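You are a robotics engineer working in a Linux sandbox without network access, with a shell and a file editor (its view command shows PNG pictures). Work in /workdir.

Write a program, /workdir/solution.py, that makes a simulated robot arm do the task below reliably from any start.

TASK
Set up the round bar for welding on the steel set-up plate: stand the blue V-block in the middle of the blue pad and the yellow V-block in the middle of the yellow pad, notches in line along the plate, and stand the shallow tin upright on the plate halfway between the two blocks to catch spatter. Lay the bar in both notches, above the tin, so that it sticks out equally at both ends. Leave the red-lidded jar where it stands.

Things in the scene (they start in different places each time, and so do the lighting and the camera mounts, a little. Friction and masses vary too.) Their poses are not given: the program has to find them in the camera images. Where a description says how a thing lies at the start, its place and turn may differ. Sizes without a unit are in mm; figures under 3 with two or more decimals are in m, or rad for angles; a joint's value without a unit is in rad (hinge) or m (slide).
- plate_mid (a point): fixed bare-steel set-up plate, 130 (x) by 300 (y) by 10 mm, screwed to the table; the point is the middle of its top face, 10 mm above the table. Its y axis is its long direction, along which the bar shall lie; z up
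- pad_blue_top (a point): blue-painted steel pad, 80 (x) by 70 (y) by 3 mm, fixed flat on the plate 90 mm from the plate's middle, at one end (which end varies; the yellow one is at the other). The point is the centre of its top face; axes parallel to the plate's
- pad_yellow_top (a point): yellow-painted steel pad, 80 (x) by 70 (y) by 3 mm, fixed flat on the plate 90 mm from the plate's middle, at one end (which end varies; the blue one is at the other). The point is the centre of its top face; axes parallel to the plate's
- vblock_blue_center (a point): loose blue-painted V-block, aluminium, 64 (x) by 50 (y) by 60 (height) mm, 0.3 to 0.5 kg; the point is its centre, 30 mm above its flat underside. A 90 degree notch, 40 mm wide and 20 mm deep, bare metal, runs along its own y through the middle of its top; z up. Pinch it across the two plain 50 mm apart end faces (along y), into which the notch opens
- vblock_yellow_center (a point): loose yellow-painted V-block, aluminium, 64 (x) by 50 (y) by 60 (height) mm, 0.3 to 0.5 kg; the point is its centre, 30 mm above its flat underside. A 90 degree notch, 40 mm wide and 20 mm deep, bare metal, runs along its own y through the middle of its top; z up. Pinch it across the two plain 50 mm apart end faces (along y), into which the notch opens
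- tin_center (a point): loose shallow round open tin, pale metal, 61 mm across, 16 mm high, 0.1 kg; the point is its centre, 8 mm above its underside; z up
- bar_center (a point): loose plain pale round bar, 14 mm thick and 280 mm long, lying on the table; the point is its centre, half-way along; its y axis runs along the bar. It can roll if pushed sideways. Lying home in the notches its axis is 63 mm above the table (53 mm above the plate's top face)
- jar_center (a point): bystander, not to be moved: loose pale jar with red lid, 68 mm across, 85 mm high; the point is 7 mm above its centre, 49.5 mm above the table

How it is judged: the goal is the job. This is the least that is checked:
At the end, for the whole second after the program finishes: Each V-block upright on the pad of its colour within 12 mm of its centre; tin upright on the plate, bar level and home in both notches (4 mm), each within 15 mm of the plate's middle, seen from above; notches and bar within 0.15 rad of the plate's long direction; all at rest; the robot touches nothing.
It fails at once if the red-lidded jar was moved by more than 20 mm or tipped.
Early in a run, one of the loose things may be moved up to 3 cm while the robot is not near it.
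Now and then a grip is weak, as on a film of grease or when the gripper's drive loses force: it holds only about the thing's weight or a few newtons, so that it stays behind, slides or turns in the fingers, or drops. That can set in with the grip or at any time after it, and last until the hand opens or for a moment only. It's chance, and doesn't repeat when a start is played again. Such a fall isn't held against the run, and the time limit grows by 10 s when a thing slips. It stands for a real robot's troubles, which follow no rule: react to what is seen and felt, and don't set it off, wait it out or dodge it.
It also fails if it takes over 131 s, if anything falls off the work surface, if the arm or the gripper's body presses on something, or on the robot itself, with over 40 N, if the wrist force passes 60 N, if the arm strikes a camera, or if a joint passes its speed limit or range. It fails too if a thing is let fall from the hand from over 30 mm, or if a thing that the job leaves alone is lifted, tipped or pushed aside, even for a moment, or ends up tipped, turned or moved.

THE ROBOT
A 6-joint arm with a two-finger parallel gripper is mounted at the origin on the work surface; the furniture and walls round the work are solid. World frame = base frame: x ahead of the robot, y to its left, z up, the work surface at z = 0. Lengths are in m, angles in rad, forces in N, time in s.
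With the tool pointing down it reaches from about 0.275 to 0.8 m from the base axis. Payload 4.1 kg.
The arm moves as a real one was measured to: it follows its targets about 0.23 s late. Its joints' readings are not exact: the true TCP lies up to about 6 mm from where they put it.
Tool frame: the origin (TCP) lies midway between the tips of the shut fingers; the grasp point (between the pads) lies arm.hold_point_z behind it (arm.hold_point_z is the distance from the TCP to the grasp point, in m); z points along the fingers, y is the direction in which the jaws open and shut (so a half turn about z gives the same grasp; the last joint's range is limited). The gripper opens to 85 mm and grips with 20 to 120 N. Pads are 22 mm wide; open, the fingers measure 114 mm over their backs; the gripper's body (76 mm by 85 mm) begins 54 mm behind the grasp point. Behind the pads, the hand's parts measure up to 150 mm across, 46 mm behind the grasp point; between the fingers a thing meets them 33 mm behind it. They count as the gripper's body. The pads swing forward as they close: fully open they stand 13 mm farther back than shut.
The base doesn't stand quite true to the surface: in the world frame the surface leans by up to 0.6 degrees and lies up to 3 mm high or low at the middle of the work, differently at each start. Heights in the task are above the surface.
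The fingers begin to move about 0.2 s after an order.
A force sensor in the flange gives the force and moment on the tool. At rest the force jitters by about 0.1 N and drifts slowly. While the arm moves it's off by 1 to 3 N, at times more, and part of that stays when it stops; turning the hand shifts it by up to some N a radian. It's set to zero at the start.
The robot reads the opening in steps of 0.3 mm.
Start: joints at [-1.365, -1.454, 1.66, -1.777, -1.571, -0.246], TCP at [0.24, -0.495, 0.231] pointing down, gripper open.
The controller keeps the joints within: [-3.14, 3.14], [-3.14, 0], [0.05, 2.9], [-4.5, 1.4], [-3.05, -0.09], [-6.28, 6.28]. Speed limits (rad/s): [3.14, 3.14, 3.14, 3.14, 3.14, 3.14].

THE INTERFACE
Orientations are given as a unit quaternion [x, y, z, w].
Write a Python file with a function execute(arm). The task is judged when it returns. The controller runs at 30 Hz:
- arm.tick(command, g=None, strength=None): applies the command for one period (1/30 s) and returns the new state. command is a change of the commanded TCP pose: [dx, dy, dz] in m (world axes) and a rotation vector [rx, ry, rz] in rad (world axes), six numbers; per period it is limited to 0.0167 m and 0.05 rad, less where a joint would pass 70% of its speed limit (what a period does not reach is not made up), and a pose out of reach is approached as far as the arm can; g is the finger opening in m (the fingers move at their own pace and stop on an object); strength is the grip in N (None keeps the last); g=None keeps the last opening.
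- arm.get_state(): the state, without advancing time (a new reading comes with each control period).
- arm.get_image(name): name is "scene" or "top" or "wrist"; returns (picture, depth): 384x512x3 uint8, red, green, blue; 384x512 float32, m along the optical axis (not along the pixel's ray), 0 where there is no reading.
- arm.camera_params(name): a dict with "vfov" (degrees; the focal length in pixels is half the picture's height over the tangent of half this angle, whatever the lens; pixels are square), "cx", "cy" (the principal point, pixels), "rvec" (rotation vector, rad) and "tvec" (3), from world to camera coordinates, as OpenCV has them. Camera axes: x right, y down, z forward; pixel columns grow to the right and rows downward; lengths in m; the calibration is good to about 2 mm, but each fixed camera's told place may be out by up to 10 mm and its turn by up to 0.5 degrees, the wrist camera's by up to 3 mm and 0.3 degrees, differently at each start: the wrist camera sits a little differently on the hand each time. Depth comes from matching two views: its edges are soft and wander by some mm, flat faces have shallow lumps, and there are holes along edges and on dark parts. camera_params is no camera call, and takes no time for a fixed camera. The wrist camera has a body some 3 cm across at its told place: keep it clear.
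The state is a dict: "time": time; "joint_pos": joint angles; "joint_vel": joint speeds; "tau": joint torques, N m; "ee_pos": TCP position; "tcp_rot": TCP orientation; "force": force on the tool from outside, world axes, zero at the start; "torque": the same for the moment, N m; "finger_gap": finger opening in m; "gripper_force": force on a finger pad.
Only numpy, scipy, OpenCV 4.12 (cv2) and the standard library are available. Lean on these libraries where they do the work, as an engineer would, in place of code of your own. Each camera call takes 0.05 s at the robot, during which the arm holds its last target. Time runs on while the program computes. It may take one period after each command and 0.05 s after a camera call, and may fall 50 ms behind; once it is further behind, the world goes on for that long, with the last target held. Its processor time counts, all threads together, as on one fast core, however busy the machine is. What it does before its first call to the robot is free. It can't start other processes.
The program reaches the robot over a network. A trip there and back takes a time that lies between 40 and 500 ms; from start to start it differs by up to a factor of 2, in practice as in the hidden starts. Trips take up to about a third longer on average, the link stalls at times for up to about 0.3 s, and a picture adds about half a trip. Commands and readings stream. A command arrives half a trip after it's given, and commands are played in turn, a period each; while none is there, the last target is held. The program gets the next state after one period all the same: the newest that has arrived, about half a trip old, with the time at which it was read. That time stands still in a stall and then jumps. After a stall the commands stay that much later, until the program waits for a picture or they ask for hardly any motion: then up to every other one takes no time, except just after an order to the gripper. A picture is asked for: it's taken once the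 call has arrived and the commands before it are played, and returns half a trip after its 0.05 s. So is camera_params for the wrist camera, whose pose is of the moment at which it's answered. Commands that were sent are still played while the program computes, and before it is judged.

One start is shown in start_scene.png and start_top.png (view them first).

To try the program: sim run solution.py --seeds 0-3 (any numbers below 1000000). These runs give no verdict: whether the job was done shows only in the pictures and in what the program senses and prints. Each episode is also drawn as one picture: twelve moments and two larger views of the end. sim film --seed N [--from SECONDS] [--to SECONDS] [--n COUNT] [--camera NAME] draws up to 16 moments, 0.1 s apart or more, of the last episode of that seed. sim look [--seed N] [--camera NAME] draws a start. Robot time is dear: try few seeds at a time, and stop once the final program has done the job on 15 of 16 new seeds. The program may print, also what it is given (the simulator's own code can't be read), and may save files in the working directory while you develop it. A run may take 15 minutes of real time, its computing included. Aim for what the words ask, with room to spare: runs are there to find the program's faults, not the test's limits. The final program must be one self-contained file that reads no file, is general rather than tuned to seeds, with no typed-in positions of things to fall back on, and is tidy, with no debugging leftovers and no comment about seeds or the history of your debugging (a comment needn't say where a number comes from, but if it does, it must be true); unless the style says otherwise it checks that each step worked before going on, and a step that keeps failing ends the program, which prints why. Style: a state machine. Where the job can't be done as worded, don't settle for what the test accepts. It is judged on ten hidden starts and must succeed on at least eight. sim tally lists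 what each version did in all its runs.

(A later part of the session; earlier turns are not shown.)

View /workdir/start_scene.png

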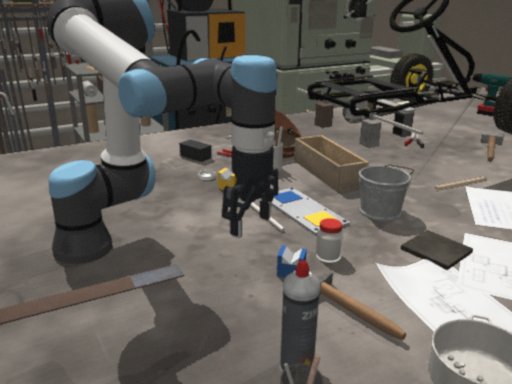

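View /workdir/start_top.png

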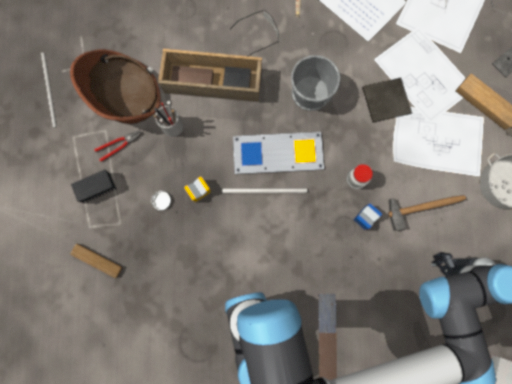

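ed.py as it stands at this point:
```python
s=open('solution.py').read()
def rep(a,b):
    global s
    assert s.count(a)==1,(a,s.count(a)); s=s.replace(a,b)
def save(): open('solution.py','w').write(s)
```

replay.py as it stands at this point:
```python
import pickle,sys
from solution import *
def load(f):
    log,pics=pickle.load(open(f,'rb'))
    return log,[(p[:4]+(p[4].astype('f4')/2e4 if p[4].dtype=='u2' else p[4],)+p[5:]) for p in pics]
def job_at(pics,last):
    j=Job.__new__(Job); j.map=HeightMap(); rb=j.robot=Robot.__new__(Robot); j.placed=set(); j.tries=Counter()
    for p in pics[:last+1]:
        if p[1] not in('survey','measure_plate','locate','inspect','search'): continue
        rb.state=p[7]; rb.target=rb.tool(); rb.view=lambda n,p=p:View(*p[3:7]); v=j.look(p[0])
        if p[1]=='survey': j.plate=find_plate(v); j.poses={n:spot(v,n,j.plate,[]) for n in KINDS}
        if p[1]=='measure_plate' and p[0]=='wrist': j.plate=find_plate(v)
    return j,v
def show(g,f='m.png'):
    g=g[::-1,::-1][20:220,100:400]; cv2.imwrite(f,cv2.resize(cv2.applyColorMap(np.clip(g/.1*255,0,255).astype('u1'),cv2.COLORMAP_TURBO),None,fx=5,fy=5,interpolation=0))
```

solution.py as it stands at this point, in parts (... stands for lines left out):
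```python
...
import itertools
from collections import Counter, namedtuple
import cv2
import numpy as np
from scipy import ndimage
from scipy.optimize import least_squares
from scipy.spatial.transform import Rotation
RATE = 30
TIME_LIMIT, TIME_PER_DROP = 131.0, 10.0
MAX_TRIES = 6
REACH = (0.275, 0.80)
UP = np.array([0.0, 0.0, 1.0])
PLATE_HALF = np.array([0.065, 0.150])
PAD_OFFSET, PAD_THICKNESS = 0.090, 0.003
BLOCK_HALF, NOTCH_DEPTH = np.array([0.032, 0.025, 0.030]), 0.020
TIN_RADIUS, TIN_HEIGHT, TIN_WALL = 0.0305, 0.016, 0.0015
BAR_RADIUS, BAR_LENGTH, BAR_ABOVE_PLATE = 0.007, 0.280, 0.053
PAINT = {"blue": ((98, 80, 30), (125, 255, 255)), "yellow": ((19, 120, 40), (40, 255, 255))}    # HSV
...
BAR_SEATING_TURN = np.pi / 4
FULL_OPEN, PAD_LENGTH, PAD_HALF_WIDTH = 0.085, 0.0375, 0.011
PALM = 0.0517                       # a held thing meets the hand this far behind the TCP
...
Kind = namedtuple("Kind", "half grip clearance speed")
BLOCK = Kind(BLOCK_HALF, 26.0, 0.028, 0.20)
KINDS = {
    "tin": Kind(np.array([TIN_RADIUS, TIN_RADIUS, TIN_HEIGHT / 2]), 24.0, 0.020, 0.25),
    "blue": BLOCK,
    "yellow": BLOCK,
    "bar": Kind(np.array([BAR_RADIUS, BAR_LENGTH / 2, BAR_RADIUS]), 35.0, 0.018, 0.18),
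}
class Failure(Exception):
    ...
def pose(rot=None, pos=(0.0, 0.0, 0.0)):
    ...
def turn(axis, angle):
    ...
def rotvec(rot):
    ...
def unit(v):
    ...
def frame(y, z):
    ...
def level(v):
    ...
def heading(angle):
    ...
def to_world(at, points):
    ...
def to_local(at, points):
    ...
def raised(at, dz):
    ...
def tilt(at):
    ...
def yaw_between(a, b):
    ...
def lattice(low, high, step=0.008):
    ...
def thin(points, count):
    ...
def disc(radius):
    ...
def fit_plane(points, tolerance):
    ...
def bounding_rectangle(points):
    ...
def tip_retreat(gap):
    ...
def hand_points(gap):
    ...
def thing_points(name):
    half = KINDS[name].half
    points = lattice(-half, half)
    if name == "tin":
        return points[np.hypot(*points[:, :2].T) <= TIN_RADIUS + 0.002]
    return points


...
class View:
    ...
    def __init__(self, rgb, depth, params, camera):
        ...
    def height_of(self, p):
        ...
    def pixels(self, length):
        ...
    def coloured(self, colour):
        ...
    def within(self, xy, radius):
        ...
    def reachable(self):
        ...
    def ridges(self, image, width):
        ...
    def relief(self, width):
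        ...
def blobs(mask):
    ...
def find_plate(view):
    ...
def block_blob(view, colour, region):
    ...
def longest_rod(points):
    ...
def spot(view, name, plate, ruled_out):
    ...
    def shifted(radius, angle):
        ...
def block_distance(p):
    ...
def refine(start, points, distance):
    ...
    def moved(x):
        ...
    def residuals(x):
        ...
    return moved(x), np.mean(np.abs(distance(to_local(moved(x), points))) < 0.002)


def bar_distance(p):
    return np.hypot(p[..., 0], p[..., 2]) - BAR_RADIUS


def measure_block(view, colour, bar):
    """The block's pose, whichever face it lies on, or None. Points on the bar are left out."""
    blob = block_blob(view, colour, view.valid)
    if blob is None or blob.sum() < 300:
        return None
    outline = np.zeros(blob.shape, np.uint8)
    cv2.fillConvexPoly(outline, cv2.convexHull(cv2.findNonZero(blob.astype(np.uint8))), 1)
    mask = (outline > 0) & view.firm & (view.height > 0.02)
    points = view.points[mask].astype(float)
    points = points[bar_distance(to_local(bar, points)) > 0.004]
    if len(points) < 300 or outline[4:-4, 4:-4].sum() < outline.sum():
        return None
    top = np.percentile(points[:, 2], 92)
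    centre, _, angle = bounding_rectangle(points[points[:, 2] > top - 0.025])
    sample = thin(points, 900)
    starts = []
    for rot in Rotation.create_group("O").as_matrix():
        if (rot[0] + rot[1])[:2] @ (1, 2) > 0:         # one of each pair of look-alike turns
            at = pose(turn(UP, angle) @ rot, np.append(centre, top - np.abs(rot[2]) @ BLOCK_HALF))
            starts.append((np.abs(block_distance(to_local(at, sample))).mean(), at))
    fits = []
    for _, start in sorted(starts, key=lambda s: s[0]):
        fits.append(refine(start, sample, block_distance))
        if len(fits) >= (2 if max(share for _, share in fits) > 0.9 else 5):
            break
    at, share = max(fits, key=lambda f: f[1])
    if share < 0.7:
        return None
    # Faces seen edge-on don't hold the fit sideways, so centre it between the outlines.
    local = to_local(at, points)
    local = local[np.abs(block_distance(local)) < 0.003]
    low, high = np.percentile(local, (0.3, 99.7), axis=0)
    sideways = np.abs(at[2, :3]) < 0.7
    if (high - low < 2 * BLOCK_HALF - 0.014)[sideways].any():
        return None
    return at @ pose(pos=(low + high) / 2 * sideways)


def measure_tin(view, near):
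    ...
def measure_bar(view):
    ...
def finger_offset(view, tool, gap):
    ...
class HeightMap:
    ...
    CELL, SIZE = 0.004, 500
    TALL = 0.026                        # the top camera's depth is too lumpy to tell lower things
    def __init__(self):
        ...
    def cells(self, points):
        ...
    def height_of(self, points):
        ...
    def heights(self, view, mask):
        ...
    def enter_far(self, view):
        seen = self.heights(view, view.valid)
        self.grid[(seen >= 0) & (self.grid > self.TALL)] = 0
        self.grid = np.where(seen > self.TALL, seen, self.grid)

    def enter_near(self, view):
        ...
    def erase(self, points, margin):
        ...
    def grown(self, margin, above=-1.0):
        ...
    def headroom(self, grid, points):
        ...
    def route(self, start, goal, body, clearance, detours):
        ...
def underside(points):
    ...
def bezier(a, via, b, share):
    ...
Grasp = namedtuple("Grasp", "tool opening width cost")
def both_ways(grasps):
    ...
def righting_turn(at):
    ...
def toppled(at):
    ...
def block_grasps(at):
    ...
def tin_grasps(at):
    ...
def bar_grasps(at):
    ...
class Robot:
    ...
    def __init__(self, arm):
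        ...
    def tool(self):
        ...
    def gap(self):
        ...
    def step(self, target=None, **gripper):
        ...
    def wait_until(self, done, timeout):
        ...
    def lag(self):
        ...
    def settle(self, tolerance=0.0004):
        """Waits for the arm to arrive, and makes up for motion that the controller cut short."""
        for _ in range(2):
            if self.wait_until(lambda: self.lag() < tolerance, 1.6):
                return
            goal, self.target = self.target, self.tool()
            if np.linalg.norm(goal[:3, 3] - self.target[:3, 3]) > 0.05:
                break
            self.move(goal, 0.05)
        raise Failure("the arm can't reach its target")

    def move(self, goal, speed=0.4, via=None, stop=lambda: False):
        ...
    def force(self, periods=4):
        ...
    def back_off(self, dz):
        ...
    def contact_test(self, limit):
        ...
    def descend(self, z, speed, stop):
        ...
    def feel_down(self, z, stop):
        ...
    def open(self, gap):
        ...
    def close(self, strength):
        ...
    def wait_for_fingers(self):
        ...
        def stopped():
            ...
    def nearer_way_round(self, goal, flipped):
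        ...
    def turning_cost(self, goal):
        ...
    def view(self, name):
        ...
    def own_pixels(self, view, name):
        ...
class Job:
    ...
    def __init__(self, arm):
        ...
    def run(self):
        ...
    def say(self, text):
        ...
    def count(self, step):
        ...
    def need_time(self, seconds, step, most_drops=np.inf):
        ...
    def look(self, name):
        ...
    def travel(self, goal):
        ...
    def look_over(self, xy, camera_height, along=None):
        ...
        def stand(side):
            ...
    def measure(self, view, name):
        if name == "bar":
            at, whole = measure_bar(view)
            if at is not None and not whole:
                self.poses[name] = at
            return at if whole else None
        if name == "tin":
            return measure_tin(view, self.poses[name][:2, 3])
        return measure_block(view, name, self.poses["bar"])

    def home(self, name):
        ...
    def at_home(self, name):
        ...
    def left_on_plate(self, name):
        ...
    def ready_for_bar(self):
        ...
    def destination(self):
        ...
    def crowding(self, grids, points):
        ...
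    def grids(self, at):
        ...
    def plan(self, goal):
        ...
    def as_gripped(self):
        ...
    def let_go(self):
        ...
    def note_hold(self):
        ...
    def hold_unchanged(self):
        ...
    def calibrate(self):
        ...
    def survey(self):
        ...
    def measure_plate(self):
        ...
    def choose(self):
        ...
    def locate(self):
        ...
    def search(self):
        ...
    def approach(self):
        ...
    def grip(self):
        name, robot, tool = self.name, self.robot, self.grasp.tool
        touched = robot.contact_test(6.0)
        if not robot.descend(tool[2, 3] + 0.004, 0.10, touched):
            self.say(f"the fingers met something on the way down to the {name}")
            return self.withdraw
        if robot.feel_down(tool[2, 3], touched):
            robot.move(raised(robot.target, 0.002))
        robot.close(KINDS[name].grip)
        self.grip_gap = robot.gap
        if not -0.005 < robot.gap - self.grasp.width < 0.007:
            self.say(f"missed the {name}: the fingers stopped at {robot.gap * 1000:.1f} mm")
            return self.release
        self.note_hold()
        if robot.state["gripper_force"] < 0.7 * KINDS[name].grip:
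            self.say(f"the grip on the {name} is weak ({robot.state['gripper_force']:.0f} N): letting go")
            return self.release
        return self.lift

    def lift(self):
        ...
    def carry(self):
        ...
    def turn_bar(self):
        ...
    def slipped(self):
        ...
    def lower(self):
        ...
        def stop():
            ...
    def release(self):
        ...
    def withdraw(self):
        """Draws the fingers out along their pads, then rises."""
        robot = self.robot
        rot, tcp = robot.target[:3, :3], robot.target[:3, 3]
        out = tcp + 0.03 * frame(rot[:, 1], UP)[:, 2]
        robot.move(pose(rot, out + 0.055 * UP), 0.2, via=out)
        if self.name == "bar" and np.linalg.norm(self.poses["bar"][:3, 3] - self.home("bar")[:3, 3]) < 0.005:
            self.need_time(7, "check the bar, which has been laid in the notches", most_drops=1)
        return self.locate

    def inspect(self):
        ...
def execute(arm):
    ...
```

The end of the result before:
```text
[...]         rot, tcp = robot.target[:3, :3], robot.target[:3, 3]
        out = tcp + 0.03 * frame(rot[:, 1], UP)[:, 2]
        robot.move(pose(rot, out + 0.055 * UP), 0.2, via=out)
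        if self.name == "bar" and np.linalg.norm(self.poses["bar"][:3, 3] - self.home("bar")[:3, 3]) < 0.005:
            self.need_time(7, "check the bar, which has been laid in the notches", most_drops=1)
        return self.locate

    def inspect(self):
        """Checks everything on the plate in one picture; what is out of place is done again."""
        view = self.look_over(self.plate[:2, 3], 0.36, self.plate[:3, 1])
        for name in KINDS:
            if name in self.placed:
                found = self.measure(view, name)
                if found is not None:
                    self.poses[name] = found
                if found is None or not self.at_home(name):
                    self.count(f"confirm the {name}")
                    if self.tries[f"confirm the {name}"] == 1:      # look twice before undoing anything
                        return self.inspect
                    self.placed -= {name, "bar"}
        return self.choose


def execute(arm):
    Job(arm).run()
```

```bash
cd /workdir; python3 - <<'E'
from ed import *
rep('''        self.grid[(seen >= 0) & (self.grid > self.TALL)] = 0
        self.grid = np.where(seen > self.TALL, seen, self.grid)''','''        self.grid[(seen >= 0) & (seen <= self.TALL) & (self.grid > self.TALL)] = 0
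        self.grid = np.where(seen > self.TALL, np.maximum(seen, self.grid), self.grid)''')
rep("out + 0.055 * UP), 0.2","out + 0.07 * UP), 0.25")
rep("self.lag() < tolerance, 1.6)","self.lag() < tolerance, 2.5)")
rep(''' N): letting go")
            return self.release''',''' N): gripping again")
            self.count(f"grip the {name} firmly")
            return self.grip if robot.open(self.grasp.opening) else self.release''')
rep('''def measure_block(view, colour, bar):''','''def measure_block(view, colour, near, bar):''')
rep("block_blob(view, colour, view.valid)","block_blob(view, colour, view.within(near, 0.2))")
rep('''        if name == "tin":
            return measure_tin(view, self.poses[name][:2, 3])
        return measure_block(view, name, self.poses["bar"])''','''        near = self.poses[name][:2, 3]
        return measure_tin(view, near) if name == "tin" else measure_block(view, name, near, self.poses["bar"])''')
save()
E
for s in $(seq 32 47); do sim look --seed $s --camera top >/dev/null; done
cat > t.py <<'E'
from replay import *
import glob
log,pics=load('data/r530450.pkl'); p=pics[1]; cam=p[6]; pr=p[5]
f=192/np.tan(np.radians(pr['vfov'])/2); r,c=np.indices((384,512)); ray=np.dstack([(c-pr['cx'])/f,(r-pr['cy'])/f,np.ones_like(c)])@cam[:3,:3].T
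out=[]
for i in list(range(1,9))+list(range(11,51)):
    im=cv2.imread(f'pics/look_{i}.png')[...,::-1].copy(); hsv=cv2.cvtColor(im,cv2.COLOR_RGB2HSV)
    col=[cv2.inRange(hsv,*PAINT[k])>0 for k in PAINT]; h=.013*(col[0]|col[1]); h[255:,400:]=.3; h[280:,200:]=.3
    v=View(im,((h-cam[2,3])/ray[...,2]).astype('f4'),pr,cam); pl=find_plate(v); o=im[...,::-1].copy()
    o[col[1]]=(255,0,255)
    px=lambda P:tuple(int(a) for a in (lambda l:(l[0]/l[2]*f+pr['cx'],l[1]/l[2]*f+pr['cy']))(to_local(cam,P)))
    if pl is None: print(i,'noplate'); pl=pose(pos=(.6,0,0))
    t=spot(v,'tin',pl,[]); b=spot(v,'bar',pl,[])
    if t is None or b is None: print(i,t is None,b is None)
    if t is not None: cv2.circle(o,px(t[:3,3]),13,(0,255,0),1)
    if b is not None: cv2.line(o,px(b[:3,3]-.14*b[:3,1]),px(b[:3,3]+.14*b[:3,1]),(0,0,255),1)
    out.append(o[90:280,60:420])
cv2.imwrite('m.png',np.vstack([np.hstack(out[i:i+6]) for i in range(0,48,6)]))
E
python3 t.py
```

View /workdir/m.png

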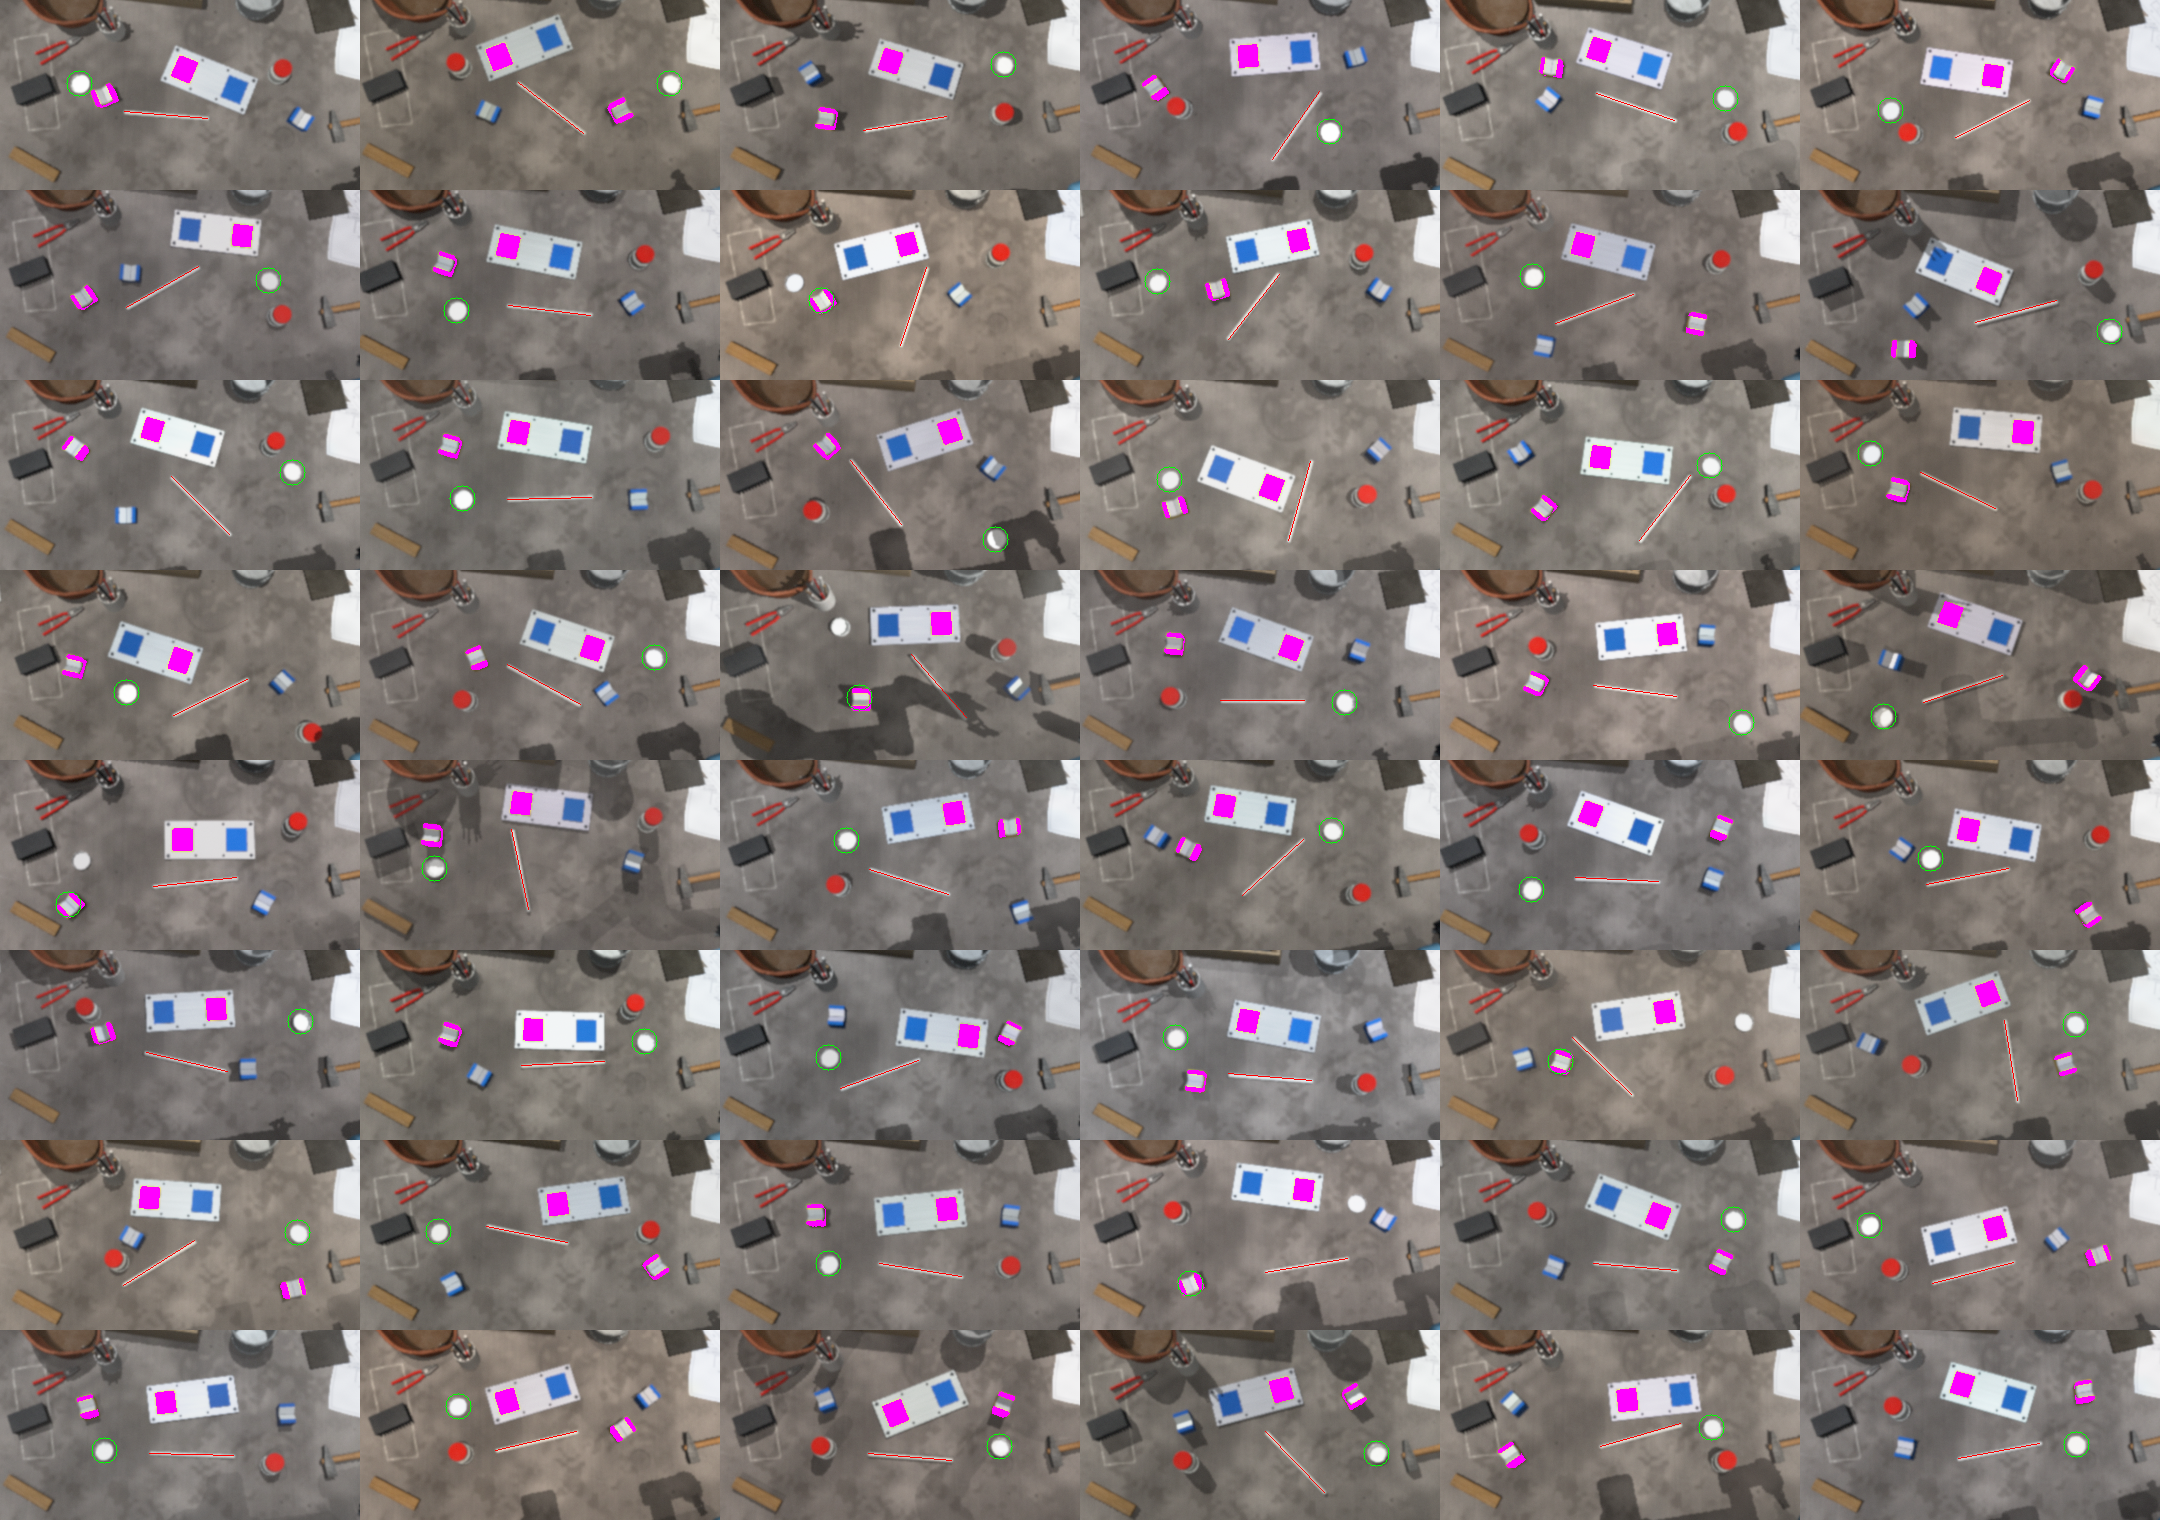

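```bash
cd /workdir; cat solution.py tail.py > dev.py; sim run dev.py --seeds 36 > a.txt & sim run dev.py --seeds 3 > b.txt; wait; cat a.txt b.txt | cut -c1-900
```

```text
seed 36: ran (87.9 s, 0.52 s of it while the program computed)
  peaks (forces smoothed over 0.04 s; joint_speed as a share of its limit): {'wrist_N': 17.41, 'joint_speed': 0.66}
  printed:
        tin at [ 0.553 -0.343  0.013] cost 0.0 open 0.085 lean 0.0 gap 0.0587 gf 29.7 dz 0.0
        carry z 0.034
        lowered dz 0.7 shift 1.3
    [  19.4 s] tin is [0.4 0.9 0.4] mm from its place
        blue at [0.535 0.214 0.033] cost 3.39 open 0.061 lean 0.8 gap 0.0496 gf 31.4 dz 0.0
        carry z 0.097
        lowered dz -0.1 shift 1.3
    [  40.9 s] blue is [1.6 0.4 0.5] mm from its place, 0.012 rad askew
        yellow at [ 0.365 -0.311  0.035] cost 0.0 open 0.078 lean 0.0 gap 0.0496 gf 30.7 dz 0.0
        carry z 0.053
        lowered dz -1.0 shift 1.4
    [  60.2 s] yellow is [-1.5 -1.5 -0.9] mm from its place, 0.002 rad askew
    [  61.8 s] tin is [ 0.6 -0.1  0.6] mm from its place
    [  61.8 s] blue is [-1.8 -2.8 -0.1] mm from its place, 0.007 rad askew
    [  61.8 s] yellow is [-0.6 -0.1  0. ] mm from its place, 0.005 rad askew
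    [  68.9 s] the grip on the bar is weak (13 N): gripping again
        bar at [0.436 0.145 0.011] cost 0.0 open 0.04 lean 0.01 gap 0.0389 gf 0.0 dz 0.0
        bar at [0.436 0.145 0.011] cost 0.0 open 0.04 lean 0.01 gap 0.013 gf 36.4 dz 0.0
        carry z 0.096
        lowered dz 0.2 shift 1.3
    [  85.6 s] bar is [-0.3  0.8 -0.2] mm from its place, 0.002 rad askew
    [  86.4 s] tin is [0.6 0.2 0.7] mm from its place
    [  86.4 s] blue is [-2.9 -2.9 -0.2] mm from its place, 0.002 rad askew
    [  86.4 s] yellow is [-1.8 -0.3 -0.1] mm from its place, 0.003 rad askew
    [  86.4 s] bar is [ 0.6  0.7 -0.4] mm from its place, 0.002 rad askew
    [  86.4 s] done
    calibrate@0.0 survey@0.2 measure_plate@0.4 choose@4.0 locate@4.0 approach@6.6 grip@8.2 lift@10.9 carry@11.6 lower@14.9 release@16.9 withdraw@17.3 locate@17.9 choose@19.4 locate@19.4 approach@21.2 grip@24.2 lift@27.3 carry@28.9 lower@31.4 release@35.0 withdraw@35.4 locate@36.0 choose@40.9 locate@40.9 approach@43.6 grip@46.4 lift@49.6 carry@50.6 lower@55.4 release@57.9 withdraw@58.3 locate@58.9 inspect@60.2 choose@61.8 locate@61.8 approach@63.9 grip@66.3 grip@69.4 lift@71.4 carry@72.7 turn_bar@77.6 lower@79.3 release@81.6 withdraw@82.0 locate@82.6 inspect@85.6 choose@86.4
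    data/r531311.pkl
seed 36 drawn, picture: /workdir/pics/film_17_36.png
1 run
seed 3: ran (71.9 s, 0.54 s of it while the program computed)
  peaks (forces smoothed over 0.04 s; joint_speed as a share of its limit): {'wrist_N': 17.8, 'joint_speed': 0.62}
  printed:
        tin at [ 0.4   -0.183  0.008] cost 0.0 open 0.085 lean 0.0 gap 0.0589 gf 24.4 dz 0.0
        carry z 0.038
        lowered dz 1.3 shift 1.3
    [  17.9 s] tin is [-0.3 -1.6  0.4] mm from its place
        blue at [ 0.625 -0.269  0.032] cost 0.0 open 0.078 lean 0.0 gap 0.0496 gf 30.1 dz 0.0
        carry z 0.046
        lowered dz 0.6 shift 1.3
    [  32.7 s] blue is [-0.6 -1.3  0.6] mm from its place, 0.003 rad askew
        yellow at [0.548 0.394 0.034] cost 0.0 open 0.078 lean 0.0 gap 0.0496 gf 31.6 dz 0.0
        carry z 0.046
        lowered dz -0.8 shift 1.3
    [  48.9 s] yellow is [-0.6 -1.4 -0.8] mm from its place, 0.003 rad askew
    [  50.5 s] tin is [-0.5 -1.3  0.6] mm from its place
    [  50.5 s] blue is [-1.6 -2.8 -0. ] mm from its place, 0.006 rad askew
    [  50.5 s] yellow is [ 0.4 -0.2 -0.1] mm from its place, 0.008 rad askew
        bar at [ 0.42  -0.073  0.007] cost 0.0 open 0.04 lean 0.01 gap 0.0127 gf 37.2 dz 0.0
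        carry z 0.105
        lowered dz 0.2 shift 1.3
    [  69.6 s] bar is [-2.1  1.5 -0.2] mm from its place, 0.011 rad askew
    [  70.4 s] tin is [ 0.1 -0.1  0.6] mm from its place
    [  70.4 s] blue is [-3.8 -1.1  0.6] mm from its place, 0.008 rad askew
    [  70.4 s] yellow is [-2.4  1.4 -0.7] mm from its place, 0.007 rad askew
    [  70.4 s] bar is [ 0.4 -0.3 -0.2] mm from its place, 0.001 rad askew
    [  70.4 s] done
    calibrate@0.0 survey@0.2 measure_plate@0.4 choose@3.7 locate@3.7 approach@5.8 grip@7.3 lift@9.9 carry@10.7 lower@13.3 release@15.2 withdraw@15.7 locate@16.3 choose@17.9 locate@17.9 approach@19.8 grip@22.0 lift@25.2 carry@26.1 lower@28.3 release@30.3 withdraw@30.7 locate@31.3 choose@32.7 locate@32.7 approach@35.5 grip@37.2 lift@40.4 carry@41.3 lower@44.3 release@46.5 withdraw@46.9 locate@47.5 inspect@48.9 choose@50.5 locate@50.5 approach@52.6 grip@54.9 lift@57.5 carry@58.9 turn_bar@61.6 lower@63.2 release@65.7 withdraw@66.1 locate@66.7 inspect@69.6 choose@70.4
    data/r517138.pkl
seed 3 drawn, picture: /workdir/pics/film_18_3.png
1 run
```

```bash
cd /workdir; cat > t.py <<'E'
from replay import *
import glob
log,pics=load('data/r531311.pkl')
for st,tg,g,s in [l for l in log if 35.9<l[3]['time']<40.5][::6]: print(st,round(s['time'],1),((tg-s['ee_pos'])*1000).round(1),s['joint_vel'].round(1))
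for f in glob.glob('data/r*.pkl'):
    log,pics=load(f); J=[]
    for p in pics:
        if p[0]=='top':
            h=cv2.cvtColor(p[3],cv2.COLOR_RGB2HSV); m=((h[...,0]<6)|(h[...,0]>174))&(h[...,1]>150)&(h[...,2]>110); m[250:]=0; m[:120]=0
            b=blobs(m)
            if b and b[0].sum()>170: J.append((b[0].sum(),*np.argwhere(b[0]).mean(0)))
    J=np.array(J); J=J[J[:,0]>.93*J[:,0].max()]; print(f,len(J),np.ptp(J[:,1:],axis=0).round(2))
E
python3 t.py; sim film --seed 36 --from 23 --to 30 --n 8 --camera wrist
```

```text
withdraw 35.9 [-0.2  0.2 62.4] [-0.  -0.4 -0.   0.4 -0.   0. ]
locate 36.1 [-0.9  0.3 36.1] [ 0.  -0.5 -0.1  0.6  0.  -0. ]
locate 36.3 [ 4.2 -2.5 12.5] [ 0.  -0.2 -0.1  0.3 -0.  -0. ]
locate 36.5 [12.4 -7.2 12.6] [ 0.  -0.1 -0.5  1.2 -0.1 -0. ]
locate 36.7 [ 17.6 -10.7  17.9] [ 0.1 -0.  -0.9  1.8 -0.2 -0.1]
locate 36.9 [11.  -7.6 14.8] [ 0.1  0.3 -1.2  1.9 -0.2 -0. ]
locate 37.1 [ 3.4 -3.   7.3] [ 0.   0.4 -1.   1.4 -0.2  0. ]
locate 37.3 [ 0.8 -0.9  2.8] [ 0.   0.2 -0.4  0.5 -0.1  0. ]
locate 37.7 [ 0.7 -0.5  0.9] [ 0.  0. -0.  0. -0.  0.]
locate 38.0 [ 0.7 -0.5  0.8] [ 0. -0. -0.  0.  0. -0.]
locate 38.1 [ 0.7 -0.4  0.8] [ 0. -0. -0.  0. -0. -0.]
locate 38.4 [ 0.7 -0.4  0.8] [-0. -0. -0.  0.  0.  0.]
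locate 38.6 [ 0.7 -0.5  0.8] [-0. -0. -0.  0.  0. -0.]
locate 38.8 [ 0.7 -0.5  0.8] [-0. -0. -0.  0.  0.  0.]
locate 39.0 [ 0.7 -0.5  0.8] [-0. -0. -0.  0. -0. -0.]
locate 39.2 [ 0.7 -0.5  0.8] [-0. -0.  0.  0.  0. -0.]
locate 39.4 [ 0.7 -0.5  0.8] [-0. -0. -0.  0.  0. -0.]
locate 39.6 [ 0.7 -0.5  0.8] [-0.  0.  0. -0.  0. -0.]
locate 39.6 [ 0.7 -0.5  0.8] [-0.  0.  0. -0.  0. -0.]
locate 40.0 [ 0.7 -0.5  0.8] [ 0.  0.  0. -0.  0. -0.]
locate 40.2 [ 0.2 -0.1  0.2] [ 0.  0. -0.  0.  0. -0.]
locate 40.4 [ 0.6 -0.4  0.6] [ 0.   0.  -0.1  0.1 -0.   0. ]
data/r525991.pkl 14 [0.07 0.08]
data/r538544.pkl 1 [0. 0.]
data/r530450.pkl 14 [0.07 0.02]
data/r501055.pkl 1 [0. 0.]
data/r502377.pkl 12 [0.31 0.14]
data/r531311.pkl 10 [0.11 0.06]
data/r536058.pkl 12 [0.08 0.1 ]
data/r524164.pkl 5 [0.06 0.03]
data/r520972.pkl 7 [0.08 0.21]
data/r517138.pkl 11 [0.1  0.03]
picture: /workdir/pics/part_2_36.png
```

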